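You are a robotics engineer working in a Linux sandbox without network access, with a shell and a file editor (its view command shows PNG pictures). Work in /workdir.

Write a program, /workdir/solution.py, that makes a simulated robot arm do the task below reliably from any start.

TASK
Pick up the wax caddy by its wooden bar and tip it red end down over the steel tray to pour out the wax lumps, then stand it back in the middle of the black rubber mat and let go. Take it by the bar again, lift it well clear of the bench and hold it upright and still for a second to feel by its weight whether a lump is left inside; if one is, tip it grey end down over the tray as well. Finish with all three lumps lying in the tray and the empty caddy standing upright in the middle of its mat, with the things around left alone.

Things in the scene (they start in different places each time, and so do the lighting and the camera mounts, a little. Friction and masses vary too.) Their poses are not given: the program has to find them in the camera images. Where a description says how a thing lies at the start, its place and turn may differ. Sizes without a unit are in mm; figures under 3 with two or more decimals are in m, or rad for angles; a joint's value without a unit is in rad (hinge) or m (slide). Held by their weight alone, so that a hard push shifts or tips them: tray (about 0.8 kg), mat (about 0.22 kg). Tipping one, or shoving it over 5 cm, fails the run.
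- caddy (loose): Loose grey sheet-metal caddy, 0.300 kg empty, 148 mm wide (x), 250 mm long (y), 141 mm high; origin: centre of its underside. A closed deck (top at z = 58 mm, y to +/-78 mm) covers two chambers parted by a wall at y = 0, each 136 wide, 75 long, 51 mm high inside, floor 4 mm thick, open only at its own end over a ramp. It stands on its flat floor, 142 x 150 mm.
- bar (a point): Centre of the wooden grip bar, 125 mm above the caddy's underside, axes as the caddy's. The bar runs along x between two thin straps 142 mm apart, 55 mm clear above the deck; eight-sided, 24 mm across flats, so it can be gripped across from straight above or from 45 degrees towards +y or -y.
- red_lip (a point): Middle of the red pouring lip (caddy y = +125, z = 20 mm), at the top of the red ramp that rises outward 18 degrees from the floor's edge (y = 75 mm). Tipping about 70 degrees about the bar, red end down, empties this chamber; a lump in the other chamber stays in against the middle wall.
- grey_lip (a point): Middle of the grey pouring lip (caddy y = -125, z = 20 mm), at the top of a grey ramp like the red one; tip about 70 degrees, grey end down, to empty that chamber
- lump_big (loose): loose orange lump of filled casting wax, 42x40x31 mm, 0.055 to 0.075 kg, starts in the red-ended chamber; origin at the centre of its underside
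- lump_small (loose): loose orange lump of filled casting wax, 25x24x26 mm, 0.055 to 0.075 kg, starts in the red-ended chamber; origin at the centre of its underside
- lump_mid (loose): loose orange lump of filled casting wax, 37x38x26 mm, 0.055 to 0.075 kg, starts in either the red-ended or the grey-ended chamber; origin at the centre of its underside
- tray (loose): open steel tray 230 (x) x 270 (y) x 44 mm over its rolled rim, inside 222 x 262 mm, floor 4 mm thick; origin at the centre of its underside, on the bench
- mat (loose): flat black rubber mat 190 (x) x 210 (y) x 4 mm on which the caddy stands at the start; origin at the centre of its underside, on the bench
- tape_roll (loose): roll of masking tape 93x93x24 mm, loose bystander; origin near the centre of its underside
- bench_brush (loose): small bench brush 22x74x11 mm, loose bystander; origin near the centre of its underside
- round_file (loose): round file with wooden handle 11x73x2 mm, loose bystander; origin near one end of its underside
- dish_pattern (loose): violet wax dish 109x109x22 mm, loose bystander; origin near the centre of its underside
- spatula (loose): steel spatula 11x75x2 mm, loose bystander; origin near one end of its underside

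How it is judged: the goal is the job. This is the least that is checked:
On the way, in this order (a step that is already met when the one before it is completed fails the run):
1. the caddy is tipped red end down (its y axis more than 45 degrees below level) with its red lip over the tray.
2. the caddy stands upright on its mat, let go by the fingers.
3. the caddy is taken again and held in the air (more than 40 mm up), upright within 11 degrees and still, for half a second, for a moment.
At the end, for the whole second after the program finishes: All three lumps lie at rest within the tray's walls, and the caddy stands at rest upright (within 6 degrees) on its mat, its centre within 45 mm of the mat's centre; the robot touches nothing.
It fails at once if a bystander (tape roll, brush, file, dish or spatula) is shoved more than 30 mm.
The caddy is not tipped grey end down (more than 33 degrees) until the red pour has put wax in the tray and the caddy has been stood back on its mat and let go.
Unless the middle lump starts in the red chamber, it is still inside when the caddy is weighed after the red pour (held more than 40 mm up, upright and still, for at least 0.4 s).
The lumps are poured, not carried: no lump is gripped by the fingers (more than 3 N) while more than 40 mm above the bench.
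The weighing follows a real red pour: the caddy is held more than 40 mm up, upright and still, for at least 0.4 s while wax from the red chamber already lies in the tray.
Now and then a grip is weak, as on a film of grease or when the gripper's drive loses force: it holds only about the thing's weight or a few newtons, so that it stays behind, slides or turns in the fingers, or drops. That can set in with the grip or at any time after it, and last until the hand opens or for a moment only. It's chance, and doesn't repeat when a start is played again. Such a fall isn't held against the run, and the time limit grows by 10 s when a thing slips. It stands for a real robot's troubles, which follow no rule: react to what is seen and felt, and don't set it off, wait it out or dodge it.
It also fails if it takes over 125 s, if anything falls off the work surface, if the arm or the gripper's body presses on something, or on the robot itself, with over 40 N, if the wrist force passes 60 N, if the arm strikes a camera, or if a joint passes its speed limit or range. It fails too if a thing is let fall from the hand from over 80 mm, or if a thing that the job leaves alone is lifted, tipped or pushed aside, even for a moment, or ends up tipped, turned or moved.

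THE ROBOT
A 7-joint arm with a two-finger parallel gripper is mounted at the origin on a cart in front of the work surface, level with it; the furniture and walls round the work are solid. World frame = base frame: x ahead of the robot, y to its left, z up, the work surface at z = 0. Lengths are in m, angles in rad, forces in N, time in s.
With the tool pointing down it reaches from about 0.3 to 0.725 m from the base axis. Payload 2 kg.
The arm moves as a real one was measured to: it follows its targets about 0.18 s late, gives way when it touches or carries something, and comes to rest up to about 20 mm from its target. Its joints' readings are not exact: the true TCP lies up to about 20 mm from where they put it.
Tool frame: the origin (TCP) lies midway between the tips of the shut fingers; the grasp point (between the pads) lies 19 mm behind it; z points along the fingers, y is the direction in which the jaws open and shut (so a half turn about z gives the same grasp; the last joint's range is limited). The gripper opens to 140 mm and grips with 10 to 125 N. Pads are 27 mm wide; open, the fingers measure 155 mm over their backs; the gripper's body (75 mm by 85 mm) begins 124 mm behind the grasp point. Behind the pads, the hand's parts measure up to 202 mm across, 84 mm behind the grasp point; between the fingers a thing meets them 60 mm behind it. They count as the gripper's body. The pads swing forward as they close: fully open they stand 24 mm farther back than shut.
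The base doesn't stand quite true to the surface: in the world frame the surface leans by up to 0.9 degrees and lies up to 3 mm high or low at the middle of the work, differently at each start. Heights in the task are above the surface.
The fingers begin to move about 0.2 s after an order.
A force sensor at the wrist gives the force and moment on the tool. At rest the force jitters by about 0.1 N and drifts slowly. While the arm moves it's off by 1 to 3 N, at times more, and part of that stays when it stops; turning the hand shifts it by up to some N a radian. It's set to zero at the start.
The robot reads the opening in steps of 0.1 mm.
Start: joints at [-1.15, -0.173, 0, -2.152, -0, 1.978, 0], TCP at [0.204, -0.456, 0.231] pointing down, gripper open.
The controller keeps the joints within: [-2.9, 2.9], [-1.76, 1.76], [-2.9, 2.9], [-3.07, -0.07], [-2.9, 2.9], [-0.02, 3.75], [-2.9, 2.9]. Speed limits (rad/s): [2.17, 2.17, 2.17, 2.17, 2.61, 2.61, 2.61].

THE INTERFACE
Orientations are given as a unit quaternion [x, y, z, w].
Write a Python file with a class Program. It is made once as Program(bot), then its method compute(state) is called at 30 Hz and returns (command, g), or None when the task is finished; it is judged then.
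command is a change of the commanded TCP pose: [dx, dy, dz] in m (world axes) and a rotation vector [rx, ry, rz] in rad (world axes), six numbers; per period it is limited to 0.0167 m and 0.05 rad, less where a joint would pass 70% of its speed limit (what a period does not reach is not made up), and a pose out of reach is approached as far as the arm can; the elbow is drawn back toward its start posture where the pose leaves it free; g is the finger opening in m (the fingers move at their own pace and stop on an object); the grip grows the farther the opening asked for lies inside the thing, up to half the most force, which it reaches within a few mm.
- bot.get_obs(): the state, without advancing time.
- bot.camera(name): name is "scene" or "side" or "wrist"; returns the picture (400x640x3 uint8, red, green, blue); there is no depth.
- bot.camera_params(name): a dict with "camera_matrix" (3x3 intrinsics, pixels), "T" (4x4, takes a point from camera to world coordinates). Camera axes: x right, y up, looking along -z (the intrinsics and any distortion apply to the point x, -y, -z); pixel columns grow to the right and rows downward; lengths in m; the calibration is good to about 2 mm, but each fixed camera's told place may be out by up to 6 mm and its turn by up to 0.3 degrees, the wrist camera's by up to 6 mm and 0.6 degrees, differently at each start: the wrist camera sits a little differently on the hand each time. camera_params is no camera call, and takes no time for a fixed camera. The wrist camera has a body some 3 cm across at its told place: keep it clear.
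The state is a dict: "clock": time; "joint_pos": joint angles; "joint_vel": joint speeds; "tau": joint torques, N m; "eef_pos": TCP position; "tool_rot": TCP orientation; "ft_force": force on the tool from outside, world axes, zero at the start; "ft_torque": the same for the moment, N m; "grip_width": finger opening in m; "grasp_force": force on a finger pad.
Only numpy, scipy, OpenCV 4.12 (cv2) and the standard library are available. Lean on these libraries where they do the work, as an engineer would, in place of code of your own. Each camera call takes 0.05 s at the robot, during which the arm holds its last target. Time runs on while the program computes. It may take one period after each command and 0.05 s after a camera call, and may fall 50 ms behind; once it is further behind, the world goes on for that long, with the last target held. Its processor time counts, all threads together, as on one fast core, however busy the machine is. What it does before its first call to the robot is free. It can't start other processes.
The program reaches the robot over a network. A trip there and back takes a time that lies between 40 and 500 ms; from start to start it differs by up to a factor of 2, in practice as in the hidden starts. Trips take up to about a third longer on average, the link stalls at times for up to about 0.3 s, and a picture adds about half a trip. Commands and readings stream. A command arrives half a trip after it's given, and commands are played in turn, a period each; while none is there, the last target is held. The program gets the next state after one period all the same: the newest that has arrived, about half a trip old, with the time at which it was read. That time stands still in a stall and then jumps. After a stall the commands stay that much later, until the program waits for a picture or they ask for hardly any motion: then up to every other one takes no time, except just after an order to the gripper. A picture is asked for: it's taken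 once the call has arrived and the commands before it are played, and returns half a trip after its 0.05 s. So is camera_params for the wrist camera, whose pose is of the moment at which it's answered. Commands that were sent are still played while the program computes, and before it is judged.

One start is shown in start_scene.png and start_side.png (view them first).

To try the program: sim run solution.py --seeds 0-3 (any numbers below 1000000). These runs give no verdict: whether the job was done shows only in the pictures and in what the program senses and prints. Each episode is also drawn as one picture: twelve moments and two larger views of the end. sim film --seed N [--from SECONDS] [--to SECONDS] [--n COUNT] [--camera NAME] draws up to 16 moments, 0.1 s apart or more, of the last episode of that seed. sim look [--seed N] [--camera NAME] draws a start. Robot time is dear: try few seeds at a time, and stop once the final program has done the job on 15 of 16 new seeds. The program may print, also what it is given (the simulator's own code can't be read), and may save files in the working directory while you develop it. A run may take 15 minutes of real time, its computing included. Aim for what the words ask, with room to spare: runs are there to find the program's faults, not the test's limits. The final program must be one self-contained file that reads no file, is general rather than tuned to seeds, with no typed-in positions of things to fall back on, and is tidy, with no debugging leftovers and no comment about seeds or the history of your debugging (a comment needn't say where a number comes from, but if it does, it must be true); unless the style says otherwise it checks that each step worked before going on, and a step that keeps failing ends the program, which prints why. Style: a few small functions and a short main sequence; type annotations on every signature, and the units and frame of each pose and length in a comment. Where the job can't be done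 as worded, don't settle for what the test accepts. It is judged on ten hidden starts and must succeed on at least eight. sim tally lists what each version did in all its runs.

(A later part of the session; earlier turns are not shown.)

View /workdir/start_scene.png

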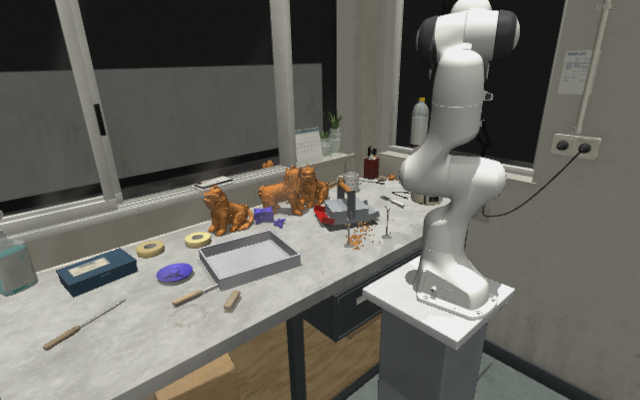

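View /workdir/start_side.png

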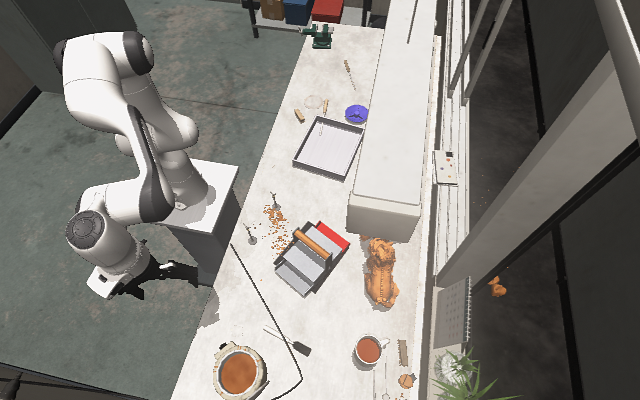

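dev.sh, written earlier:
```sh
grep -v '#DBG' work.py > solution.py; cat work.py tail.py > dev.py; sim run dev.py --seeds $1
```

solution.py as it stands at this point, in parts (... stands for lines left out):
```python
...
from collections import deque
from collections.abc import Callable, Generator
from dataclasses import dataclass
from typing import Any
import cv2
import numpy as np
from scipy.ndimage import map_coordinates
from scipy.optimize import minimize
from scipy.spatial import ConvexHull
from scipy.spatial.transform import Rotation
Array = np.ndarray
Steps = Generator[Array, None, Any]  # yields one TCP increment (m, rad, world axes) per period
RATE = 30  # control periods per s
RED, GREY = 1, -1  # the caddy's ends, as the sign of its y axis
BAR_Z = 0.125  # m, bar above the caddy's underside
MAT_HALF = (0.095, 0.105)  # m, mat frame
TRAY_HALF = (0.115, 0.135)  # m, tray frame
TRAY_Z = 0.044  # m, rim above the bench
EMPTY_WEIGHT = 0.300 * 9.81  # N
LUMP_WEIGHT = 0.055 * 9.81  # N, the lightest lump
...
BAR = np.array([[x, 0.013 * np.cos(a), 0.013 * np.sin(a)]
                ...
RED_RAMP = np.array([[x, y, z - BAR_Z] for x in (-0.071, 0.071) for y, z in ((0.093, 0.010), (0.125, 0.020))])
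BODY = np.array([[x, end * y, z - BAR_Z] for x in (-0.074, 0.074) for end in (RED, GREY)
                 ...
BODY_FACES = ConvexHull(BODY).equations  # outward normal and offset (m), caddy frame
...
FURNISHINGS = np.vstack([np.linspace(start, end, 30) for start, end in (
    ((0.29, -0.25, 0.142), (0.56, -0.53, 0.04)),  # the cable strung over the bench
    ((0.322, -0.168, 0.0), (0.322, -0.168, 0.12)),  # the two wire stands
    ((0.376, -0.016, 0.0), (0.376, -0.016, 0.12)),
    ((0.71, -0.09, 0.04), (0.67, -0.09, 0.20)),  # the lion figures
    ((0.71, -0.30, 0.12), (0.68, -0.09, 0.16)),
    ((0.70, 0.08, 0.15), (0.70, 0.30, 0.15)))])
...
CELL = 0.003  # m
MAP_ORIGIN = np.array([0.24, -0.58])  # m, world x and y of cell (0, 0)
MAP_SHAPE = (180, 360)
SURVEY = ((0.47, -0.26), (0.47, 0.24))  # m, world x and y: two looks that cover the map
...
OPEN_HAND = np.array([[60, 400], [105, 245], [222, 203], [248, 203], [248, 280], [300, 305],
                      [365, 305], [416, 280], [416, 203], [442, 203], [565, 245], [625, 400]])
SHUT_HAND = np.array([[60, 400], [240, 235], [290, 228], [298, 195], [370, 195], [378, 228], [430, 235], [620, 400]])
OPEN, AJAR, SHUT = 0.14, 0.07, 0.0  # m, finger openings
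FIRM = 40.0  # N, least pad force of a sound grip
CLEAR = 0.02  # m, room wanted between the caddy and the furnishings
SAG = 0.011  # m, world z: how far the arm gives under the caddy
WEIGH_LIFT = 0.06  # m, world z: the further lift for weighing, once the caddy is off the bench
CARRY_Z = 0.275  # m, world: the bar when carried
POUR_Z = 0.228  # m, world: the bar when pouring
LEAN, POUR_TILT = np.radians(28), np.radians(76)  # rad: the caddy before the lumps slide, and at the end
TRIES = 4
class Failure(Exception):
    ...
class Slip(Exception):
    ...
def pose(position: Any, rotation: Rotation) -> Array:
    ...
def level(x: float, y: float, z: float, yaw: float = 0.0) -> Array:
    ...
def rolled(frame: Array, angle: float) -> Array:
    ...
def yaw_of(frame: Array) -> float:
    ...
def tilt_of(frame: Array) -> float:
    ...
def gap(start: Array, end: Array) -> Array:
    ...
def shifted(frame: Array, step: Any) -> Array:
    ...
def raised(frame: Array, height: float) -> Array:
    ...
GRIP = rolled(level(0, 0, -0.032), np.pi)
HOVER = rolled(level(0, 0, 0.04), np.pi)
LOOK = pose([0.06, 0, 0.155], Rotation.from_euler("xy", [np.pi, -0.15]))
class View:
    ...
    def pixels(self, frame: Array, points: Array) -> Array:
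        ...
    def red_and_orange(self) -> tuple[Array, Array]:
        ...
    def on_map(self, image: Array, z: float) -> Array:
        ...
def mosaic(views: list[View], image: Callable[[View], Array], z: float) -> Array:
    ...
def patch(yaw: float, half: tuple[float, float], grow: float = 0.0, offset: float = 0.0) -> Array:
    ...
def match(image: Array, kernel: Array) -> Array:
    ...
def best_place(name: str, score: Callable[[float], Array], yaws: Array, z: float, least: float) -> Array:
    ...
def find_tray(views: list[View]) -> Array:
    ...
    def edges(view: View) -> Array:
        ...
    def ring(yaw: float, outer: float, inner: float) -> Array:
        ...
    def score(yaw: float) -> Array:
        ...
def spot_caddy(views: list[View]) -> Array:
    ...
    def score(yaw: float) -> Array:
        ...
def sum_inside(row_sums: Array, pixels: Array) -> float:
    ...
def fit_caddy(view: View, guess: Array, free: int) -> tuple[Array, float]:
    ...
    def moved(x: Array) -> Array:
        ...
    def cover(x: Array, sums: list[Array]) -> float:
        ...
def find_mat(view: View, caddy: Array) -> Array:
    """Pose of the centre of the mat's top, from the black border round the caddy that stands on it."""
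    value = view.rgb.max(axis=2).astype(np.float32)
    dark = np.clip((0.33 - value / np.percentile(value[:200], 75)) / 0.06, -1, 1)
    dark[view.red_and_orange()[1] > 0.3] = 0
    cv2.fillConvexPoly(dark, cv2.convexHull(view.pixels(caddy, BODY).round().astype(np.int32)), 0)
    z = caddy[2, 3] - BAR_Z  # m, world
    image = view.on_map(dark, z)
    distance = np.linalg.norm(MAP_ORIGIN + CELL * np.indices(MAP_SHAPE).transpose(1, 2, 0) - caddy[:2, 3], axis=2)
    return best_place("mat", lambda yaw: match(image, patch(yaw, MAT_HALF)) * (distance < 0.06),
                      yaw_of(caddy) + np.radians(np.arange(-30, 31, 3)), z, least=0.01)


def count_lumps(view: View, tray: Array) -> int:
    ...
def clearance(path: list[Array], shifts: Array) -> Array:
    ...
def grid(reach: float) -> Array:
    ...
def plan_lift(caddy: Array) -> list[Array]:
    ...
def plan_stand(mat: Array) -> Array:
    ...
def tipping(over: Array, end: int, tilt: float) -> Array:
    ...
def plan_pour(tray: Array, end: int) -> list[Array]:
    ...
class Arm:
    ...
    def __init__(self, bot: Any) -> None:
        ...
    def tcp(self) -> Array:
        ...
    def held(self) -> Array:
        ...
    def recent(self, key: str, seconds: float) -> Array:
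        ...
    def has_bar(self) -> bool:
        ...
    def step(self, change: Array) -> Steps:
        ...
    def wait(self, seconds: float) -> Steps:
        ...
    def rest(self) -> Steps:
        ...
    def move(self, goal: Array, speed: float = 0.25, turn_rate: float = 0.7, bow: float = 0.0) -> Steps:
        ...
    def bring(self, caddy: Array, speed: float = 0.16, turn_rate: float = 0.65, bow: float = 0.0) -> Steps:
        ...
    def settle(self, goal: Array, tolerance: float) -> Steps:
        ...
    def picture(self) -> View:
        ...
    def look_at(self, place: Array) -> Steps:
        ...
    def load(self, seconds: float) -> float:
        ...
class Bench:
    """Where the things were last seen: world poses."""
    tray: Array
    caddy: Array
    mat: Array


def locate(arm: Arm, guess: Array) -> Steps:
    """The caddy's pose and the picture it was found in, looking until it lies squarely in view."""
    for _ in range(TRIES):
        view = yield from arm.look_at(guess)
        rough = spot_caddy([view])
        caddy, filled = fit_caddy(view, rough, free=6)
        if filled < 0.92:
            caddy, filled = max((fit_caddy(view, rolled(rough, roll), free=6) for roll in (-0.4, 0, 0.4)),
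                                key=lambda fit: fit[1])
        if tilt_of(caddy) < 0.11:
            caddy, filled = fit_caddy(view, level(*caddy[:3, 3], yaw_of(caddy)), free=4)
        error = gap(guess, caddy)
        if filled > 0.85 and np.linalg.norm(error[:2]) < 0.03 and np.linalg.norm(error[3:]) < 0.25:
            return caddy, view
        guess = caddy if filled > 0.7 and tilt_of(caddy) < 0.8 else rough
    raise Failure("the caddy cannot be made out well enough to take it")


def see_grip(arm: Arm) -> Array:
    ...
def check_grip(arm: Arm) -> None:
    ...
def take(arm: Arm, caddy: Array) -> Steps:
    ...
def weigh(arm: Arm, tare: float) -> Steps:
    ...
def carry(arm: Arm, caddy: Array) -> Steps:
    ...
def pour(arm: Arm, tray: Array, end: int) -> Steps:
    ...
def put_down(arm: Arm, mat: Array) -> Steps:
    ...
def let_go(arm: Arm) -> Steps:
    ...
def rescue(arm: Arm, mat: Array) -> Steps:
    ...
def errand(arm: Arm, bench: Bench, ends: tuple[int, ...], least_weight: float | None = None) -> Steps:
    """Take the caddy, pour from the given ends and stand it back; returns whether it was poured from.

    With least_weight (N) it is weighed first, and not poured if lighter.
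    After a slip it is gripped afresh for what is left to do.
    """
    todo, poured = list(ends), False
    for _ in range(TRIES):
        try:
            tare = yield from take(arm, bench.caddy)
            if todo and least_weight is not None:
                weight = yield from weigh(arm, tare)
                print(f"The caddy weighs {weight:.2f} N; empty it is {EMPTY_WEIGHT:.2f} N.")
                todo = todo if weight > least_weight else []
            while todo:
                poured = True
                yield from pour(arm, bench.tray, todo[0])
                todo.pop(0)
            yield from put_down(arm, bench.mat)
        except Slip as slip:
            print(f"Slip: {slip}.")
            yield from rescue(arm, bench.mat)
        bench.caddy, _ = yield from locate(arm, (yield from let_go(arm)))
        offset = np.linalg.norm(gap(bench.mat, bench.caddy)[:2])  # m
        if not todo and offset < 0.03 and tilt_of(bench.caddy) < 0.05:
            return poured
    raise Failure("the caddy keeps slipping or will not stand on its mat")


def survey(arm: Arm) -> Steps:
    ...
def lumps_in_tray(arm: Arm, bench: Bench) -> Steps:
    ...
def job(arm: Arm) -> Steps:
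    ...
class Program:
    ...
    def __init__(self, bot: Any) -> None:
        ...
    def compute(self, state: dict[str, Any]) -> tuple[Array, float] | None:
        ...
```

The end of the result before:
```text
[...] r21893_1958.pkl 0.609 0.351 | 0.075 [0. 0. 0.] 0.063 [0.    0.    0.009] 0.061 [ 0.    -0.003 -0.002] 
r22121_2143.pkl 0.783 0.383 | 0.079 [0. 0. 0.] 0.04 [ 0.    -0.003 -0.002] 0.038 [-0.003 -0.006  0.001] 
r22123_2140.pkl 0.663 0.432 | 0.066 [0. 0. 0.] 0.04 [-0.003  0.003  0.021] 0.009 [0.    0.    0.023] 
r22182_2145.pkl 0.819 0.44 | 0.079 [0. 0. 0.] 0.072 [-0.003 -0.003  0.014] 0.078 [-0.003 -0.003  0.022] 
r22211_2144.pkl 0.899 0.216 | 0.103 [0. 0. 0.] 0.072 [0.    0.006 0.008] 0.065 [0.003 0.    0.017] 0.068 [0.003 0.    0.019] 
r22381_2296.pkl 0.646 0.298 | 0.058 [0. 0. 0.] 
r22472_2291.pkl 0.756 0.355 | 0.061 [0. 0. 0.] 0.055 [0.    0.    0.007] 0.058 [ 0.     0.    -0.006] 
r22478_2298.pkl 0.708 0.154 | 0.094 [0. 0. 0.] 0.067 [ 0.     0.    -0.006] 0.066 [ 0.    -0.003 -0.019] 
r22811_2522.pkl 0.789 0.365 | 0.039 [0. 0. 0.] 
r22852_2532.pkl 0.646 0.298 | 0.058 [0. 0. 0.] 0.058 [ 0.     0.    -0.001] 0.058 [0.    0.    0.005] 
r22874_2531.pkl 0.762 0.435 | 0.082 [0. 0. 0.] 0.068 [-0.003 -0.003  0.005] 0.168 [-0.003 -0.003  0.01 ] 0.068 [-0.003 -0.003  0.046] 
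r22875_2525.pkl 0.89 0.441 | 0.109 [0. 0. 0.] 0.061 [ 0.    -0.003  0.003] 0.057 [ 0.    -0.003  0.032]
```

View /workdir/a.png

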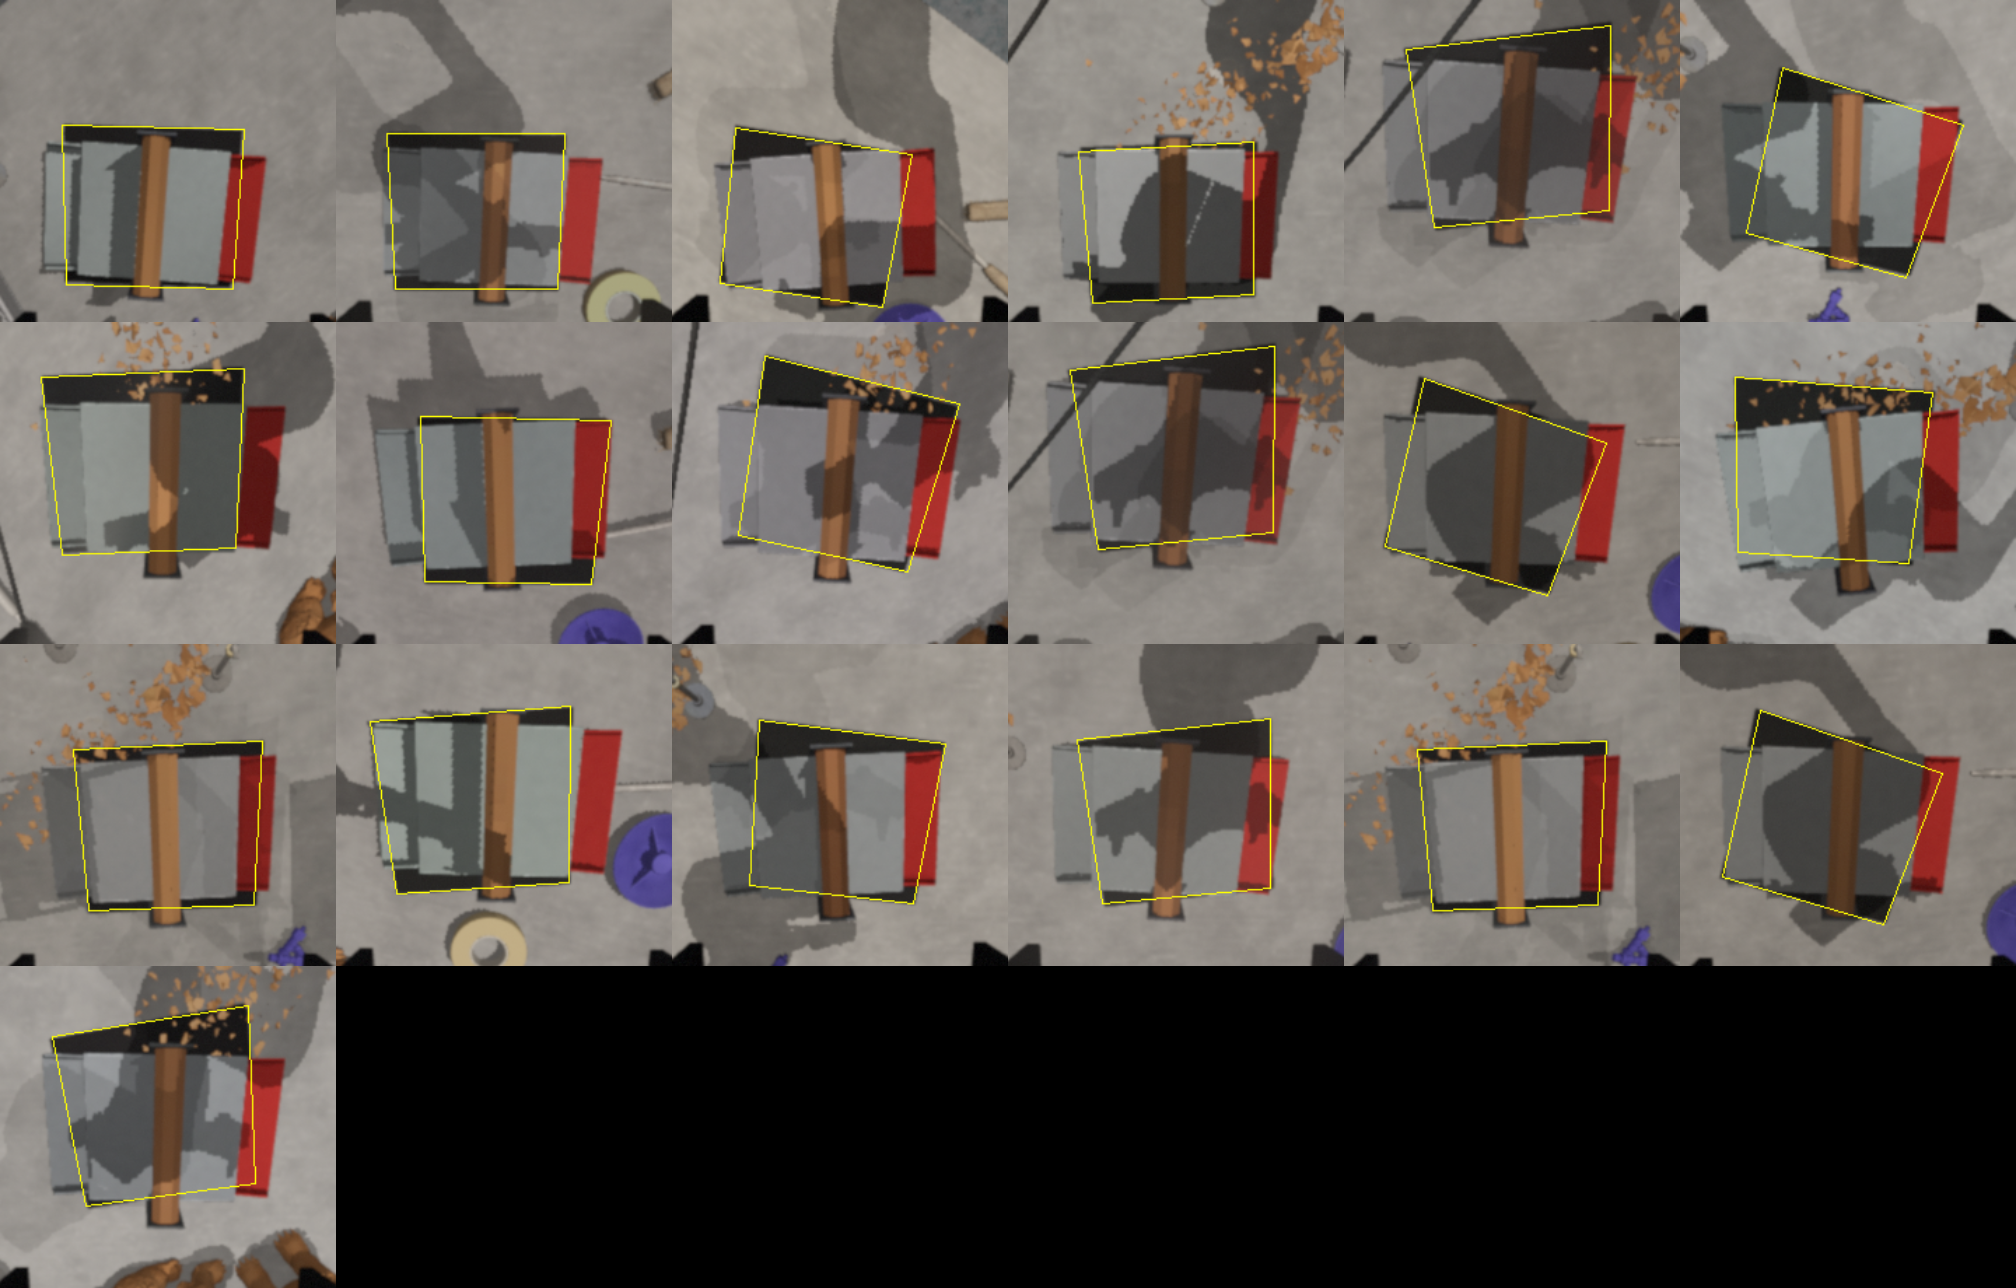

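```bash
cd /workdir; cat > t8.py <<'E'
from work import *
import pickle,glob
np.set_printoptions(precision=2,suppress=True,legacy='1.25')
for f in sorted(glob.glob('data/r2*.pkl')):
    P=pickle.load(open(f,'rb'))[0]
    if len(P)<4: continue
    print(f[5:],end=' ')
    for p in P[2:]:
        v=View(p[1],p[2],p[3].astype(np.float32))
        if not v.clear[260,330] or f<'data/r215' and p is not P[2]: continue
        try: r=spot_caddy([v])
        except Failure: continue
        if np.linalg.norm(r[:2,3]-p[4][:2,3])>.07: continue
        c,fl=fit_caddy(v,[r],4)
        try: m=find_mat(v,c)
        except Failure: print('X',end='');continue
        val=v.rgb.max(2)/np.percentile(v.rgb.max(2)[:200],75)
        def mask(g): return cv2.fillConvexPoly(np.zeros((400,640),np.uint8),v.pixels(m,np.array([[a*(.095+g),b*(.105+g),0] for a,b in((1,1),(1,-1),(-1,-1),(-1,1))])).round().astype(np.int32),1)>0
        free=(cv2.dilate(cv2.fillConvexPoly(np.zeros((400,640),np.uint8),cv2.convexHull(v.pixels(c,BODY).round().astype(np.int32)),1),np.ones((3,3)))==0)&(v.red_and_orange()[1]<.1)&(v.clear>0)
        print(np.r_[np.percentile(val[mask(-.004)&free],[50,80]),np.percentile(val[mask(.04)&~mask(.008)&free],[4,15])],end=' ')
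    print()
E
python3 t8.py
```

```text
r20977_1302.pkl [0.22 0.24 0.86 0.96] 
r21001_1299.pkl [0.27 0.31 0.64 0.69] 
r21003_1300.pkl [0.2  0.21 0.57 0.63] 
r21012_1298.pkl [0.23 0.26 0.48 0.54] 
r21840_1957.pkl [0.25 0.31 0.48 0.58] [0.28 0.31 0.53 0.58] 
r21852_1962.pkl [0.2  0.23 0.63 0.65] [0.22 0.24 0.63 0.65] [0.22 0.24 0.63 0.65] 
r21892_1960.pkl [0.25 0.28 0.56 0.79] [0.25 0.31 0.56 0.59] [0.26 0.43 0.56 0.58] 
r21893_1958.pkl [0.23 0.25 0.64 0.66] [0.15 0.17 0.65 0.67] [0.15 0.17 0.65 0.67] 
r22121_2143.pkl [0.22 0.23 0.61 0.63] [0.25 0.26 0.61 0.64] [0.25 0.27 0.6  0.63] 
r22123_2140.pkl [0.25 0.31 0.48 0.59] [0.31 0.33 0.54 0.67] X
r22182_2145.pkl [0.23 0.24 0.59 0.61] [0.16 0.24 0.59 0.61] [0.24 0.25 0.59 0.62] 
r22211_2144.pkl [0.22 0.23 0.65 0.86] [0.15 0.21 0.65 0.69] [0.14 0.19 0.65 0.69] [0.14 0.19 0.65 0.68] 
r22381_2296.pkl [0.21 0.25 0.83 0.89] 
r22472_2291.pkl [0.26 0.26 0.57 0.96] X[0.25 0.26 0.83 0.97] [0.24 0.26 0.93 0.96] 
r22478_2298.pkl [0.24 0.25 0.65 0.68] X[0.23 0.25 0.65 0.67] [0.25 0.26 0.65 0.68] 
r22811_2522.pkl [0.26 0.32 0.58 0.61] [0.29 0.61 0.25 0.27] 
r22852_2532.pkl [0.21 0.24 0.83 0.89] XXX[0.2  0.21 0.8  0.88] [0.2  0.21 0.79 0.87] 
r22874_2531.pkl [0.23 0.25 0.6  0.62] [0.23 0.24 0.6  0.62] [0.23 0.25 0.6  0.62] [0.23 0.25 0.6  0.63] 
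r22875_2525.pkl [0.16 0.23 0.56 0.66] [0.22 0.25 0.21 0.22] [0.24 0.25 0.56 0.68] [0.23 0.25 0.56 0.68]
```

```bash
cd /workdir; python3 - <<'E'
s=open('work.py').read()
def rep(a,b):
    global s
    assert a in s,a
    s=s.replace(a,b)
rep("(0.33 - value / np.percentile(value[:200], 75)) / 0.06","(0.39 - value / np.percentile(value[:200], 75)) / 0.05")
rep("    return turn if cover > 300 else -np.pi / 4  # one flat the other way, the deck hides the ramp","    if cover < 300:  # turned by one flat the other way, the deck hides the ramp\n        return -np.pi / 4\n    return turn if abs(turn) > 0.12 else 0.0")
rep('''        bench.caddy, _ = yield from locate(arm, (yield from let_go(arm)))
        offset = np.linalg.norm(gap(bench.mat, bench.caddy)[:2])  # m
        if not todo and offset < 0.03 and tilt_of(bench.caddy) < 0.05:
''','''        bench.caddy, view = yield from locate(arm, (yield from let_go(arm)))
        if stands_on_mat(bench, within=0.045):
            bench.mat = find_mat(view, bench.caddy)
        print('  off', gap(bench.mat, bench.caddy), bench.mat[:3,3]) #DBG
        if not todo and stands_on_mat(bench, within=0.03):
''')
rep('''def locate(''','''def stands_on_mat(bench: Bench, within: float) -> bool:
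    """Whether the caddy is upright and within a level distance (m) of the mat's centre."""
    return tilt_of(bench.caddy) < 0.05 and np.linalg.norm(gap(bench.mat, bench.caddy)[:2]) < within


def locate(''')
open('work.py','w').write(s)
E
sh dev.sh 100-107 > o.txt; grep -v "fit6\|lump 0\|  lift\|  turn" o.txt | sed 's/np.float64//g'; cat solution.py
```

```text
seed 100: ran (79.77 s, 3.17 s of it while the program computed)
  peaks (forces smoothed over 0.04 s; joint_speed as a share of its limit): {'wrist_N': 6.49, 'joint_speed': 0.42}
  printed:
      fit [ 0.5569 -0.1536  0.127 ] 0.06923617866500104 0.9550851938436564
      tray [0.501 0.317 0.044] 0.05235987755982989 mat [ 0.558 -0.169  0.002]
      closed 13.975 0.02277 61.1837672078218 [-0.8827  1.1173  1.389 ]
      pour ((0.6), (0.6559683337111848), array([ 0.028, -0.042,  0.   ]), (0.059277939744832975), array([0.0375, 0.0604]))
      down 32.75 [0.    0.    0.125 0.    0.    0.   ] [-0.0061  0.0008  0.0012  0.0071  0.022  -0.0132] [-3.6745  0.9679  5.5318]
      fit [ 0.5521 -0.167   0.1281] 0.1445469860968038 0.951342691695445
      off [-0.0059  0.005   0.125   0.      0.     -0.0524] [ 0.558  -0.172   0.0031]
      tray [0.501 0.317 0.044] 0.05235987755982989
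      closed 46.675 0.022632 62.18840558865192 [-0.4632  0.7973  1.9489]
      weight 53.7333 3.4320903591316605 3.335379529105803 -0.16380387200288263 [ 0.5475 -0.1628  0.1815]
    The caddy weighs 3.60 N; empty it is 2.94 N.
      pour ((0.0), (0.5013405530525518), array([0.   , 0.056, 0.   ]), (0.15999999999999998), array([0.0522, 0.0759]))
      down 71.125 [0.    0.    0.125 0.    0.    0.   ] [-0.0056  0.0001 -0.0002  0.0035  0.0212 -0.0127] [-2.9311  0.9767  4.0417]
      fit [ 0.5494 -0.1747  0.1276] 0.17434261040574578 0.9543216176762173
      off [-0.0086 -0.0057  0.125   0.      0.      0.    ] [ 0.558  -0.169   0.0026]
      tray [0.501 0.317 0.044] 0.05235987755982989
    Done: three lumps lie in the tray and the caddy stands on its mat.
    data/r23266_2752.pkl
seed 101: ran (66.33 s, 2.69 s of it while the program computed)
  peaks (forces smoothed over 0.04 s; joint_speed as a share of its limit): {'wrist_N': 6.48, 'joint_speed': 0.42}
  printed:
      fit [0.4463 0.2265 0.1272] -0.004314622040944249 0.9522892286341402
      tray [ 0.492 -0.247  0.044] -0.1047197551196598 mat [0.45   0.245  0.0022]
      closed 15.3083 0.022494 62.22442947328091 [ 0.5709  0.6701 -0.2928]
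      pour ((0.0), (0.4963440728946219), array([ 0.   , -0.042,  0.   ]), (0.02428452633445663), array([0.0493, 0.071 ]))
      down 35.9917 [0.    0.    0.125 0.    0.    0.   ] [-0.0057 -0.0003 -0.0004 -0.0018  0.0191  0.0132] [-1.7383  0.4521  3.8048]
      fit [0.4469 0.2458 0.1309] -0.20559208362670048 0.9406475811087887
      off [-0.0031  0.0008  0.125   0.      0.      0.0524] [0.45   0.245  0.0059]
      tray [ 0.489 -0.25   0.044] -0.05235987755982989
      closed 49.6833 0.022217999999999998 62.393338764086366 [ 0.1114  0.1212 -0.7828]
      weight 57.3083 2.9413896283549463 2.8749520646747997 -0.02798049271450931 [0.4414 0.244  0.1863]
    The caddy weighs 2.97 N; empty it is 2.94 N.
      down 60.9167 [0.    0.    0.125 0.    0.    0.   ] [-0.0059 -0.0021 -0.0007 -0.0032  0.0231  0.0134] [-3.422  -2.0995  5.2362]
      fit [0.4482 0.2422 0.1304] -0.258767020962088 0.9446682699567218
      off [-0.0018 -0.0028  0.125   0.      0.      0.    ] [0.45   0.245  0.0054]
    Done: three lumps lie in the tray and the caddy stands on its mat.
    data/r23239_2756.pkl
seed 102: ran (81.34 s, 3.25 s of it while the program computed)
  peaks (forces smoothed over 0.04 s; joint_speed as a share of its limit): {'wrist_N': 8.19, 'joint_speed': 0.37}
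  printed:
      fit [0.5165 0.304  0.1319] 0.01548478191509827 0.9452561694179888
      tray [ 0.531 -0.124  0.044] 0.05235987755982989 mat [0.528  0.32   0.0069]
      closed 15.7333 0.022494 61.883725840598345 [0.0835 0.2317 0.9021]
      pour ((0.0), (0.5589452067012535), array([ 0.   , -0.056,  0.   ]), (0.060000000000000095), array([0.0522, 0.0759]))
      down 35.7417 [0.    0.    0.125 0.    0.    0.   ] [-0.0049 -0.0021 -0.0005 -0.0142  0.0152  0.0149] [-2.5539  0.1907  4.2792]
      fit [0.5203 0.3178 0.1342] -0.08353207056858951 0.9419339269184082
      off [-0.0077 -0.0022  0.125   0.      0.      0.0524] [0.528  0.32   0.0092]
      tray [ 0.534 -0.115  0.044] 0.0
      closed 48.7833 0.022494 62.37932083779015 [ 0.5415  1.0395 -0.2336]
      weight 55.9583 3.687518841376363 3.6494558930189402 -0.026660015696036335 [0.5181 0.3116 0.1874]
    The caddy weighs 3.71 N; empty it is 2.94 N.
      pour ((0.0), (0.6753949785335418), array([0.   , 0.056, 0.   ]), (0.05699999999999998), array([0.055, 0.079]))
      down 72.275 [0.    0.    0.125 0.    0.    0.   ] [-0.002  -0.006  -0.0009 -0.0217  0.0104  0.0077] [-2.56   -2.0762  5.9969]
      fit [0.5267 0.3118 0.1334] -0.13976680226593755 0.9446752693572639
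      off [-0.0013 -0.0052  0.125   0.      0.      0.    ] [0.528  0.317  0.0084]
      tray [ 0.534 -0.115  0.044] 0.0
    Done: three lumps lie in the tray and the caddy stands on its mat.
    data/r23256_2755.pkl
seed 103: ran (85.84 s, 3.27 s of it while the program computed)
  peaks (forces smoothed over 0.04 s; joint_speed as a share of its limit): {'wrist_N': 9.43, 'joint_speed': 0.34}
  printed:
      fit [0.5543 0.259  0.1228] 0.6637604391793076 0.9452744031638104
      tray [ 0.564 -0.298  0.044] -0.20943951023931953 mat [ 0.567   0.239  -0.0022]
      closed 15.4667 0.022907999999999998 61.62804699256867 [-0.573   0.1364  0.5586]
      pour ((-0.3), (0.6547704156331382), array([-0.014, -0.042,  0.   ]), (0.0365149561512387), array([0.0503, 0.074 ]))
      down 36.225 [0.    0.    0.125 0.    0.    0.   ] [-0.0052 -0.0012  0.0003 -0.0089  0.0178  0.0133] [-3.4567  0.5843  4.0878]
      fit [0.5617 0.2431 0.1227] 0.5030529278208925 0.9416368684457594
      off [-0.0053  0.0041  0.125   0.      0.     -0.    ] [ 0.567   0.239  -0.0023]
      tray [ 0.564 -0.298  0.044] -0.20943951023931953
      closed 50.275 0.022907999999999998 61.433293959125876 [-0.5752  0.7692 -0.6035]
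      weight 57.7083 4.090739211581671 3.9129067794189014 0.2526725602309167 [0.5585 0.238  0.1757]
    The caddy weighs 3.84 N; empty it is 2.94 N.
      pour ((-0.6), (0.6893603499619863), array([0.014, 0.014, 0.   ]), (0.024032894645478364), array([0.0322, 0.0363]))
      down 75.7833 [0.    0.    0.125 0.    0.    0.   ] [-0.0035 -0.0042 -0.0026 -0.0151  0.0143 -0.0115] [-4.153  -1.9534  7.9133]
      fit [0.5663 0.2369 0.1222] 0.4812884358893203 0.9480081963519453
      off [-0.0037  0.0009  0.125   0.      0.     -0.    ] [ 0.57    0.236  -0.0028]
      tray [ 0.564 -0.298  0.044] -0.20943951023931953
    Done: three lumps lie in the tray and the caddy stands on its mat.
    data/r23266_2758.pkl
seed 104: ran (39.93 s, 1.85 s of it while the program computed)
  peaks (forces smoothed over 0.04 s; joint_speed as a share of its limit): {'wrist_N': 6.3, 'joint_speed': 0.35}
  printed:
      fit [0.5732 0.1559 0.1339] -0.05504450427410275 0.9318342113554496
      tray [ 0.492 -0.28   0.044] -0.05235987755982989 mat [0.564  0.14   0.0089]
      closed 15.2667 0.022355999999999997 62.4603405687958 [ 0.5046  0.5834 -0.0489]
      pour ((0.0), (0.4957087807683068), array([ 0.   , -0.014,  0.   ]), (0.021937168520527184), array([0.0506, 0.046 ]))
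      down 34.525 [0.    0.    0.125 0.    0.    0.   ] [-0.0057  0.0005  0.0006  0.0003  0.0204  0.0134] [-1.9664  0.7637  1.9757]
      fit [0.555  0.1414 0.1357] -0.21238283383301948 0.9344810635906265
    Stopped: the mat cannot be seen.
    data/r23300_2785.pkl
seed 105: ran (77.25 s, 3.08 s of it while the program computed)
  peaks (forces smoothed over 0.04 s; joint_speed as a share of its limit): {'wrist_N': 8.29, 'joint_speed': 0.34}
  printed:
      fit [0.4699 0.2237 0.1351] -0.034621000389476304 0.9528534861301159
      tray [ 0.537 -0.196  0.044] 0.0 mat [0.477  0.221  0.0101]
      closed 13.425 0.022355999999999997 61.918014949187636 [-0.6452 -0.373   1.5775]
      pour ((0.0), (0.5466994051689583), array([ 0.   , -0.056,  0.   ]), (0.051965517241379225), array([0.055, 0.079]))
      down 33.0833 [0.    0.    0.125 0.    0.    0.   ] [-0.0068  0.0005  0.0015  0.0018  0.0221  0.0108] [-2.4684  0.027   2.7649]
      fit [0.4715 0.2272 0.1347] 0.12643528000810852 0.9494251394125979
      off [-0.0055  0.0062  0.125   0.      0.      0.    ] [0.477  0.221  0.0097]
      tray [ 0.54  -0.199  0.044] 0.0
      closed 45.2167 0.022494 62.24105940751849 [-0.2183 -0.8895  0.7073]
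      weight 52.325 3.720903429995208 3.812814335067278 0.011422456494522112 [0.4659 0.2249 0.1888]
    The caddy weighs 3.71 N; empty it is 2.94 N.
      pour ((-0.3), (0.6586605246512652), array([0.014, 0.056, 0.   ]), (0.022290183473118008), array([0.0421, 0.0613]))
      down 68.6833 [0.    0.    0.125 0.    0.    0.   ] [-0.0061 -0.0014 -0.001   0.0024  0.0237  0.0135] [-3.5829 -2.1434  5.8249]
      fit [0.4733 0.2215 0.1348] 0.14132518514851805 0.9523536321297938
      off [-0.0037  0.0005  0.125   0.      0.     -0.    ] [0.477  0.221  0.0098]
      tray [ 0.54  -0.199  0.044] 0.0
    Done: three lumps lie in the tray and the caddy stands on its mat.
    data/r23380_2793.pkl
seed 106: ran (11.6 s, 1.05 s of it while the program computed)
  peaks (forces smoothed over 0.04 s; joint_speed as a share of its limit): {'wrist_N': 1.83, 'joint_speed': 0.34}
  printed:
      fit [0.5144 0.3001 0.1406] -0.37178969467228395 0.930484131012794
    Stopped: the mat cannot be seen.
    data/r23282_2802.pkl
seed 107: ran (84.06 s, 3.18 s of it while the program computed)
  peaks (forces smoothed over 0.04 s; joint_speed as a share of its limit): {'wrist_N': 6.6, 'joint_speed': 0.37}
  printed:
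      fit [ 0.5741 -0.2633  0.1205] -0.03234614165823728 0.958831423848084
      tray [0.462 0.239 0.044] 0.0 mat [ 0.579  -0.283  -0.0045]
      closed 15.8917 0.023046 61.16168564618086 [ 0.9978  1.0729 -0.9243]
      pour ((0.0), (0.6982275639778001), array([ 0.  , -0.07,  0.  ]), (0.06548576386606345), array([0.055, 0.065]))
      down 35.7167 [0.    0.    0.125 0.    0.    0.   ] [-0.0038  0.0041  0.0002  0.0173  0.015   0.0103] [-2.321   2.6899  5.0753]
      fit [ 0.577  -0.2796  0.1201] -0.23735406562274294 0.9572232851906801
      off [-0.002   0.0064  0.125   0.      0.     -0.    ] [ 0.579  -0.286  -0.0049]
      tray [0.462 0.239 0.044] 0.0
      closed 49.3667 0.023046 62.0968188288316 [ 0.3178  0.7198 -0.3286]
      weight 56.6583 3.743257797213017 3.906652491069518 0.0161517134479142 [ 0.5638 -0.2858  0.1729]
    The caddy weighs 3.73 N; empty it is 2.94 N.
      pour ((0.0), (0.46581879165340373), array([0.   , 0.056, 0.   ]), (0.18600000000000017), array([0.055, 0.079]))
      down 74.8833 [0.    0.    0.125 0.    0.    0.   ] [-0.006   0.0061 -0.0002  0.0185  0.0143  0.0036] [-1.1762  1.7157  1.4054]
      fit [ 0.5748 -0.2819  0.1199] -0.2338561238792362 0.9590030961034878
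      off [-0.0042  0.0041  0.125   0.      0.     -0.    ] [ 0.579  -0.286  -0.0051]
      tray [0.462 0.239 0.044] 0.0
    Done: three lumps lie in the tray and the caddy stands on its mat.
    data/r23388_2805.pkl
seed 100 drawn, picture: /workdir/pics/film_38_100.png
seed 101 drawn, picture: /workdir/pics/film_38_101.png
seed 102 drawn, picture: /workdir/pics/film_38_102.png
seed 103 drawn, picture: /workdir/pics/film_38_103.png
seed 104 drawn, picture: /workdir/pics/film_38_104.png
seed 105 drawn, picture: /workdir/pics/film_38_105.png
seed 106 drawn, picture: /workdir/pics/film_38_106.png
seed 107 drawn, picture: /workdir/pics/film_38_107.png
8 run
"""Pour the wax lumps out of the caddy into the tray, weighing the caddy between the pours.

Lengths are in m, angles in rad, forces in N, times in s. A pose is a 4x4 matrix in the world
frame unless its comment names another. The caddy's frame has its origin at the centre of the
bar, x along the bar, y towards the red end and z up.
"""
from collections import deque
from collections.abc import Callable, Generator
from dataclasses import dataclass
from typing import Any

import cv2
import numpy as np
from scipy.ndimage import map_coordinates
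from scipy.optimize import minimize
from scipy.spatial import ConvexHull
from scipy.spatial.transform import Rotation

Array = np.ndarray
Steps = Generator[Array, None, Any]  # yields one TCP increment (m, rad, world axes) per period

RATE = 30  # control periods per s
RED, GREY = 1, -1  # the caddy's ends, as the sign of its y axis

BAR_Z = 0.125  # m, bar above the caddy's underside
MAT_HALF = (0.095, 0.105)  # m, mat frame
TRAY_HALF = (0.115, 0.135)  # m, tray frame
TRAY_Z = 0.044  # m, rim above the bench
EMPTY_WEIGHT = 0.300 * 9.81  # N
LUMP_WEIGHT = 0.055 * 9.81  # N, the lightest lump

# Corners of the caddy's parts: m, caddy frame. The coloured ones are a shade large, as pictures show them.
BAR = np.array([[x, 0.0136 * np.cos(a), 0.0136 * np.sin(a)]
                for x in (-0.072, 0.072) for a in np.pi / 8 + np.arange(8) * np.pi / 4])
RED_RAMP = np.array([[x, y, z - BAR_Z] for x in (-0.073, 0.073) for y, z in ((0.090, 0.009), (0.125, 0.020))])
BODY = np.array([[x, end * y, z - BAR_Z] for x in (-0.074, 0.074) for end in (RED, GREY)
                 for y, z in ((0.075, 0.0), (0.125, 0.018), (0.125, 0.042), (0.078, 0.058))])

BODY_FACES = ConvexHull(BODY).equations  # outward normal and offset (m), caddy frame

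# Fixed furnishings to keep the caddy clear of: points (m, world) along line segments.
FURNISHINGS = np.vstack([np.linspace(start, end, 30) for start, end in (
    ((0.29, -0.25, 0.142), (0.56, -0.53, 0.04)),  # the cable strung over the bench
    ((0.322, -0.168, 0.0), (0.322, -0.168, 0.12)),  # the two wire stands
    ((0.376, -0.016, 0.0), (0.376, -0.016, 0.12)),
    ((0.72, -0.10, 0.04), (0.665, -0.11, 0.21)),  # the lion figures
    ((0.74, -0.27, 0.08), (0.68, -0.14, 0.17)),
    ((0.735, 0.15, 0.08), (0.75, 0.28, 0.20)))])

# The bench map: rows along world x, columns along world y.
CELL = 0.003  # m
MAP_ORIGIN = np.array([0.24, -0.58])  # m, world x and y of cell (0, 0)
MAP_SHAPE = (180, 360)
SURVEY = ((0.47, -0.26), (0.47, 0.24))  # m, world x and y: two looks that cover the map

# What the hand hides in the wrist picture: pixel column, row.
OPEN_HAND = np.array([[60, 400], [105, 245], [222, 203], [248, 203], [248, 280], [300, 305],
                      [365, 305], [416, 280], [416, 203], [442, 203], [565, 245], [625, 400]])
SHUT_HAND = np.array([[60, 400], [240, 235], [290, 228], [298, 195], [370, 195], [378, 228], [430, 235], [620, 400]])

OPEN, AJAR, SHUT = 0.14, 0.07, 0.0  # m, finger openings
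FIRM = 40.0  # N, least pad force of a sound grip
CLEAR = 0.02  # m, room wanted between the caddy and the furnishings
SAG = 0.011  # m, world z: how far the arm gives under the caddy
WEIGH_LIFT = 0.06  # m, world z: the further lift for weighing, once the caddy is off the bench
CARRY_Z = 0.275  # m, world: the bar when carried
POUR_Z = 0.228  # m, world: the bar when pouring
HAND_LENGTH = 0.351  # m, tool z: from the arm's wrist to the TCP
LEAN, POUR_TILT = np.radians(28), np.radians(76)  # rad: the caddy before the lumps slide, and at the end
TRIES = 4


class Failure(Exception):
    """The job cannot go on; the message says why."""


class Slip(Exception):
< truncated lines 228-489 >
... 0.45, 0.69))
        score = 3 * np.minimum(room, CLEAR) + margins.min(axis=1) + 0.2 * margins.sum(axis=1) - strain
        shift = level(*shifts[score.argmax()])
        plans.append((score.max(), [shift @ path[0], shift @ path[2], shift @ path[-1]]))
    return max(plans, key=lambda plan: plan[0])[1]


class Arm:
    """Moves, readings and pictures."""

    def __init__(self, bot: Any) -> None:
        self.bot = bot
        camera = bot.camera_params("wrist")
        self.states = deque([bot.get_obs()], maxlen=5 * RATE)
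        self.idle_loads: deque[float] = deque(maxlen=25 * RATE)  # N, world z: readings with the hand empty
        self.lens = camera["camera_matrix"] @ np.diag([1.0, -1.0, -1.0])
        self.mount = np.linalg.inv(self.tcp) @ camera["T"]  # camera pose, tool frame
        self.target = self.tcp  # the commanded TCP pose
        self.opening = OPEN  # m, commanded
        self.grip = GRIP  # TCP pose, frame of the held caddy
        self.watch: Callable[[], bool] | None = None  # tells whether the grip still holds

    @property
    def tcp(self) -> Array:
        """The measured TCP pose."""
        return pose(self.states[-1]["eef_pos"], Rotation.from_quat(self.states[-1]["tool_rot"]))

    @property
    def held(self) -> Array:
        """The pose to which the held caddy was last brought."""
        return raised(self.target @ np.linalg.inv(self.grip), -SAG)

    def recent(self, key: str, seconds: float) -> Array:
        """A state entry's readings over the last seconds (5 s at most)."""
        return np.array([state[key] for state in list(self.states)[-round(seconds * RATE):]])

    def has_bar(self) -> bool:
        """Whether the fingers have stopped on something as thick as the bar."""
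        return 0.015 < self.states[-1]["grip_width"] < 0.032

    def step(self, change: Array) -> Steps:
        """One period's change of the target (m, rad, world axes), watching the grip and the wrist force."""
        self.target = shifted(self.target, change)
        yield change
        if self.states[-1]["grip_width"] > AJAR - 0.01:
            self.idle_loads.append(self.load(1 / RATE))
        if np.linalg.norm(self.recent("ft_force", 0.2).mean(axis=0)) > 30:
            raise Failure("the hand is pressing on something")
        if self.watch and not self.watch():
            raise Slip("the grip gave way")

    def wait(self, seconds: float) -> Steps:
        """Hold the target."""
        for _ in range(round(seconds * RATE)):
            yield from self.step(np.zeros(6))

    def rest(self) -> Steps:
        """Wait out the link's and the arm's lag, until the TCP stands still."""
        yield from self.wait(0.6)
        for _ in range(RATE):
            fresh = np.ptp(self.recent("clock", 0.2)) > 0.1
            if fresh and np.ptp(self.recent("eef_pos", 0.2), axis=0).max() < 0.0005:
                return
            yield from self.wait(1 / RATE)

    def move(self, goal: Array, speed: float = 0.25, turn_rate: float = 0.7, bow: float = 0.0) -> Steps:
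        """Take the target smoothly to a TCP pose at a mean speed (m/s) and turn rate (rad/s).

        bow (m, world x) bends the middle of the path.
        """
        way = gap(self.target, goal)
        seconds = 0.3 + max(np.linalg.norm(way[:3]) / speed, np.linalg.norm(way[3:]) / turn_rate)
        share = 0.5 - 0.5 * np.cos(np.linspace(0, np.pi, round(seconds * RATE) + 1))
        path = np.outer(share, way) + np.outer(np.sin(np.pi * share), [bow, 0, 0, 0, 0, 0])
        for change in np.diff(path, axis=0):
            yield from self.step(change)

    def bring(self, caddy: Array, speed: float = 0.16, turn_rate: float = 0.65, bow: float = 0.0) -> Steps:
        """Move the held caddy to a pose; the rest as for move."""
        yield from self.move(raised(caddy, SAG) @ self.grip, speed, turn_rate, bow)

    def settle(self, goal: Array, tolerance: float) -> Steps:
        """Trim the target until the measured TCP is within tolerance (m) of a pose."""
        yield from self.rest()
        for _ in range(2):
            error = gap(self.tcp, goal)
            if np.linalg.norm(error[:3]) < tolerance and np.linalg.norm(error[3:]) < 0.04:
                return
            yield from self.move(shifted(self.target, error))
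            yield from self.rest()
        if np.linalg.norm(gap(self.tcp, goal)[:3]) > 0.02:
            raise Failure("the hand cannot get to its place")

    def picture(self) -> View:
        """A wrist picture; the arm must be at rest."""
        rgb = self.bot.camera("wrist")
        self.states.append(self.bot.get_obs())
        clear = cv2.fillPoly(np.ones(rgb.shape[:2], np.float32), [OPEN_HAND if self.opening else SHUT_HAND], 0)
        return View(rgb, self.lens @ np.linalg.inv(self.tcp @ self.mount)[:3], clear)

    def look_at(self, place: Array) -> Steps:
        """Picture of a pose at the bar's height from above it, with the hand open."""
        self.opening = OPEN
        yield from self.move(within_reach(place @ LOOK), speed=0.35)
        yield from self.rest()
        if np.linalg.norm(gap(self.target, self.tcp)[:3]) > 0.025:  # the controller cut a command short
            self.target = self.tcp
        return self.picture()

    def load(self, seconds: float) -> float:
        """Mean downward force (N, world z) on the hand over the last seconds."""
        return -float(self.recent("ft_force", seconds)[:, 2].mean())


@dataclass
class Bench:
    """Where the things were last seen: world poses."""
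    tray: Array
    caddy: Array
    mat: Array


def stands_on_mat(bench: Bench, within: float) -> bool:
    """Whether the caddy is upright and within a level distance (m) of the mat's centre."""
    return tilt_of(bench.caddy) < 0.05 and np.linalg.norm(gap(bench.mat, bench.caddy)[:2]) < within


def locate(arm: Arm, guess: Array) -> Steps:
    """The caddy's pose and the picture it was found in, looking until it lies squarely in view."""
    for _ in range(TRIES):
        view = yield from arm.look_at(guess)
        rough = spot_caddy([view])
        caddy, filled = fit_caddy(view, [rough], free=6)
        if filled < 0.92:
            caddy, filled = fit_caddy(view, [caddy, guess, rolled(rough, -0.4), rolled(rough, 0.4)], free=6)
        if tilt_of(caddy) < 0.11:
            caddy, filled = fit_caddy(view, [level(*caddy[:3, 3], yaw_of(caddy))], free=4)
        error = gap(guess, caddy)
        if filled > 0.82 and np.linalg.norm(error[:2]) < 0.03 and np.linalg.norm(error[3:]) < 0.25:
            return caddy, view
        guess = caddy if filled > 0.7 and tilt_of(caddy) < 0.8 else rough
    raise Failure("the caddy cannot be made out well enough to take it")


def see_turn(arm: Arm) -> float:
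    """How far the held caddy has turned about its bar in the fingers (rad, red end up), by where the ramp shows."""
    view = arm.picture()
    red, orange = view.red_and_orange()
    votes = view.row_sums(3 * red + orange - 1)  # lumps may lie on the ramp
    seated = arm.tcp @ np.linalg.inv(GRIP)
    cover, turn = max((sum_inside(votes, view.pixels(rolled(seated, turn), RED_RAMP)), turn)
                      for turn in np.linspace(-0.2, 1.0, 25))
    if cover < 300:  # turned by one flat the other way, the deck hides the ramp
        return -np.pi / 4
    return turn if abs(turn) > 0.12 else 0.0


def check_grip(arm: Arm) -> None:
    """Raise Slip if the caddy is seen to have turned in the fingers."""
    if abs(see_turn(arm)) > 0.22:
        raise Slip("the caddy has turned in the fingers")


def take(arm: Arm, caddy: Array) -> Steps:
    """Grip the bar of the caddy at a pose and raise it just off the bench."""
    arm.opening, arm.grip = AJAR, GRIP
    yield from arm.move(caddy @ HOVER, speed=0.3)
    yield from arm.settle(caddy @ HOVER, 0.015)
    yield from arm.move(caddy @ GRIP, speed=0.12)
    yield from arm.settle(caddy @ GRIP, 0.004)
    arm.opening = SHUT
    yield from arm.wait(0.7)
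    for _ in range(round(1.2 * RATE)):
        if arm.recent("grasp_force", 0.3).min() < FIRM:
            yield from arm.wait(1 / RATE)
    width = arm.states[-1]["grip_width"]  # m
    if not arm.has_bar() or arm.states[-1]["grasp_force"] < FIRM:
        arm.opening = AJAR
        raise Slip("the fingers did not close firmly on the bar")
    arm.watch = lambda: abs(arm.states[-1]["grip_width"] - width) < 0.0008 and arm.states[-1]["grasp_force"] > FIRM
    for waypoint in plan_lift(caddy):
        yield from arm.bring(waypoint, speed=0.06)
    yield from arm.rest()
    check_grip(arm)


def weigh(arm: Arm) -> Steps:
    """Weight (N) of the held caddy, lifted well clear and held upright and still.

    Each stop leaves an offset in the sensor that slow motion averages out, so the lift is read too.
    """
    low = arm.held
    clear = level(*low[:2, 3], low[2, 3] + WEIGH_LIFT, yaw_of(low))
    yield from arm.bring(raised(clear, 0.025), speed=0.045)
    yield from arm.bring(clear, speed=0.025)
    yield from arm.rest()
    yield from arm.wait(1.0)
    return arm.load(4.5) - float(np.mean(arm.idle_loads))


def carry(arm: Arm, caddy: Array) -> Steps:
    """Take the held caddy up to carrying height and across to above a pose, swinging in past the figures."""
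    here = arm.held
    yield from arm.bring(level(*here[:2, 3], CARRY_Z, yaw_of(here)))
    bow = min(0.0, 0.50 - (here[0, 3] + caddy[0, 3]) / 2)  # m, world x
    yield from arm.bring(level(*caddy[:2, 3], CARRY_Z, yaw_of(caddy)), speed=0.27, bow=bow)


def pour(arm: Arm, tray: Array, end: int) -> Steps:
    """Tip the held caddy over the tray with one end down, and right it again."""
    over, leaning, tipped = plan_pour(tray, end)
    yield from carry(arm, over)
    yield from arm.bring(leaning)
    yield from arm.bring(tipped, turn_rate=0.35)
    yield from arm.wait(0.8)
    check_grip(arm)
    yield from arm.bring(leaning)
    yield from arm.bring(over)


def put_down(arm: Arm, mat: Array) -> Steps:
    """Stand the held caddy on the mat, lowering it until the mat takes its weight."""
    stand = plan_stand(mat)
    way_in = plan_lift(stand)[::-1]
    if np.linalg.norm(gap(arm.held, way_in[0])[:2]) > 0.07:
        yield from carry(arm, way_in[0])
    for waypoint in way_in:
        yield from arm.bring(waypoint, speed=0.11)
    yield from arm.bring(raised(stand, 0.003), speed=0.04)
    for _ in range(4 * RATE):
        if arm.load(0.1) < 1.0:
            yield from arm.rest()
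            if arm.load(0.2) < 1.0:
                return
        yield from arm.step(np.array([0, 0, -0.015 / RATE, 0, 0, 0]))
    raise Failure("the mat does not take the caddy's weight")


def let_go(arm: Arm) -> Steps:
    """Open the fingers and draw them back off the bar; where the bar was, as an upright pose."""
    arm.watch, arm.opening = None, AJAR
    bar = arm.tcp @ np.linalg.inv(GRIP)
    yield from arm.wait(0.6)
    yield from arm.move(arm.target @ level(0, 0, -0.08), speed=0.15)
    return level(*bar[:2, 3], BAR_Z, yaw_of(bar))


def rescue(arm: Arm, mat: Array) -> Steps:
    """After a slip: if the caddy still hangs in the fingers, right it as it now sits and stand it on the mat."""
    arm.watch = arm.has_bar
    try:
        yield from arm.wait(0.3)
        if arm.opening == SHUT:
            arm.grip = rolled(np.eye(4), -see_turn(arm)) @ raised(GRIP, 0.012)  # m: it may have slid, too
            yield from put_down(arm, mat)
    except Slip:
        print("The caddy has left the fingers.")


def errand(arm: Arm, bench: Bench, ends: tuple[int, ...], least_weight: float | None = None) -> Steps:
    """Take the caddy, pour from the given ends and stand it back; returns whether it was poured from.

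    With least_weight (N) it is weighed first, and not poured if lighter.
    After a slip it is gripped afresh for what is left to do.
    """
    todo, poured = list(ends), False
    for _ in range(TRIES):
        try:
            yield from take(arm, bench.caddy)
            if todo and least_weight is not None:
                weight = yield from weigh(arm)
                print(f"The caddy weighs {weight:.2f} N; empty it is {EMPTY_WEIGHT:.2f} N.")
                todo = todo if weight > least_weight else []
            while todo:
                poured = True
                yield from pour(arm, bench.tray, todo[0])
                todo.pop(0)
            yield from put_down(arm, bench.mat)
        except Slip as slip:
            print(f"Slip: {slip}.")
            yield from rescue(arm, bench.mat)
        bench.caddy, view = yield from locate(arm, (yield from let_go(arm)))
        if stands_on_mat(bench, within=0.045):
            bench.mat = find_mat(view, bench.caddy)
        if not todo and stands_on_mat(bench, within=0.03):
            return poured
    raise Failure("the caddy keeps slipping or will not stand on its mat")


def survey(arm: Arm) -> Steps:
    """Find the tray, the caddy and its mat."""
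    views = []
    for x, y in SURVEY:
        views.append((yield from arm.look_at(level(x, y, BAR_Z + 0.02))))
    tray = find_tray(views)
    caddy, view = yield from locate(arm, spot_caddy(views))
    return Bench(tray, caddy, find_mat(view, caddy))


def lumps_in_tray(arm: Arm, bench: Bench) -> Steps:
    """Look into the tray, note where it now lies, and count the lumps."""
    view = yield from arm.look_at(level(*bench.tray[:2, 3], BAR_Z + 0.02))
    bench.tray = find_tray([view])
    return count_lumps(view, bench.tray)


def job(arm: Arm) -> Steps:
    """The main sequence."""
    bench = yield from survey(arm)
    for _ in range(2):
        yield from errand(arm, bench, (RED,))
        lumps = yield from lumps_in_tray(arm, bench)
        if lumps >= 2:
            break
    else:
        raise Failure("the red pour does not leave its lumps in the tray")
    # The weight decides on the grey pour; what lies in the tray only settles a borderline reading.
    least_weight = EMPTY_WEIGHT + LUMP_WEIGHT * (0.75 if lumps == 3 else 0.35)
    if (yield from errand(arm, bench, (GREY,), least_weight)):
        lumps = yield from lumps_in_tray(arm, bench)
    if lumps < 3:
        yield from errand(arm, bench, (GREY, RED), least_weight)
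        lumps = yield from lumps_in_tray(arm, bench)
    if lumps < 3:
        raise Failure(f"only {lumps} lumps can be seen in the tray")
    print("Done: three lumps lie in the tray and the caddy stands on its mat.")


class Program:
    """Runs the job, one period per call."""

    def __init__(self, bot: Any) -> None:
        self.arm = Arm(bot)
        self.steps = job(self.arm)

    def compute(self, state: dict[str, Any]) -> tuple[Array, float] | None:
        """The next TCP increment (m, rad, world axes) and finger opening (m), or None at the end."""
        self.arm.states.append(state)
        try:
            return next(self.steps), self.arm.opening
        except StopIteration:
            return None
        except Failure as failure:
            print(f"Stopped: {failure}.")
            return None
```

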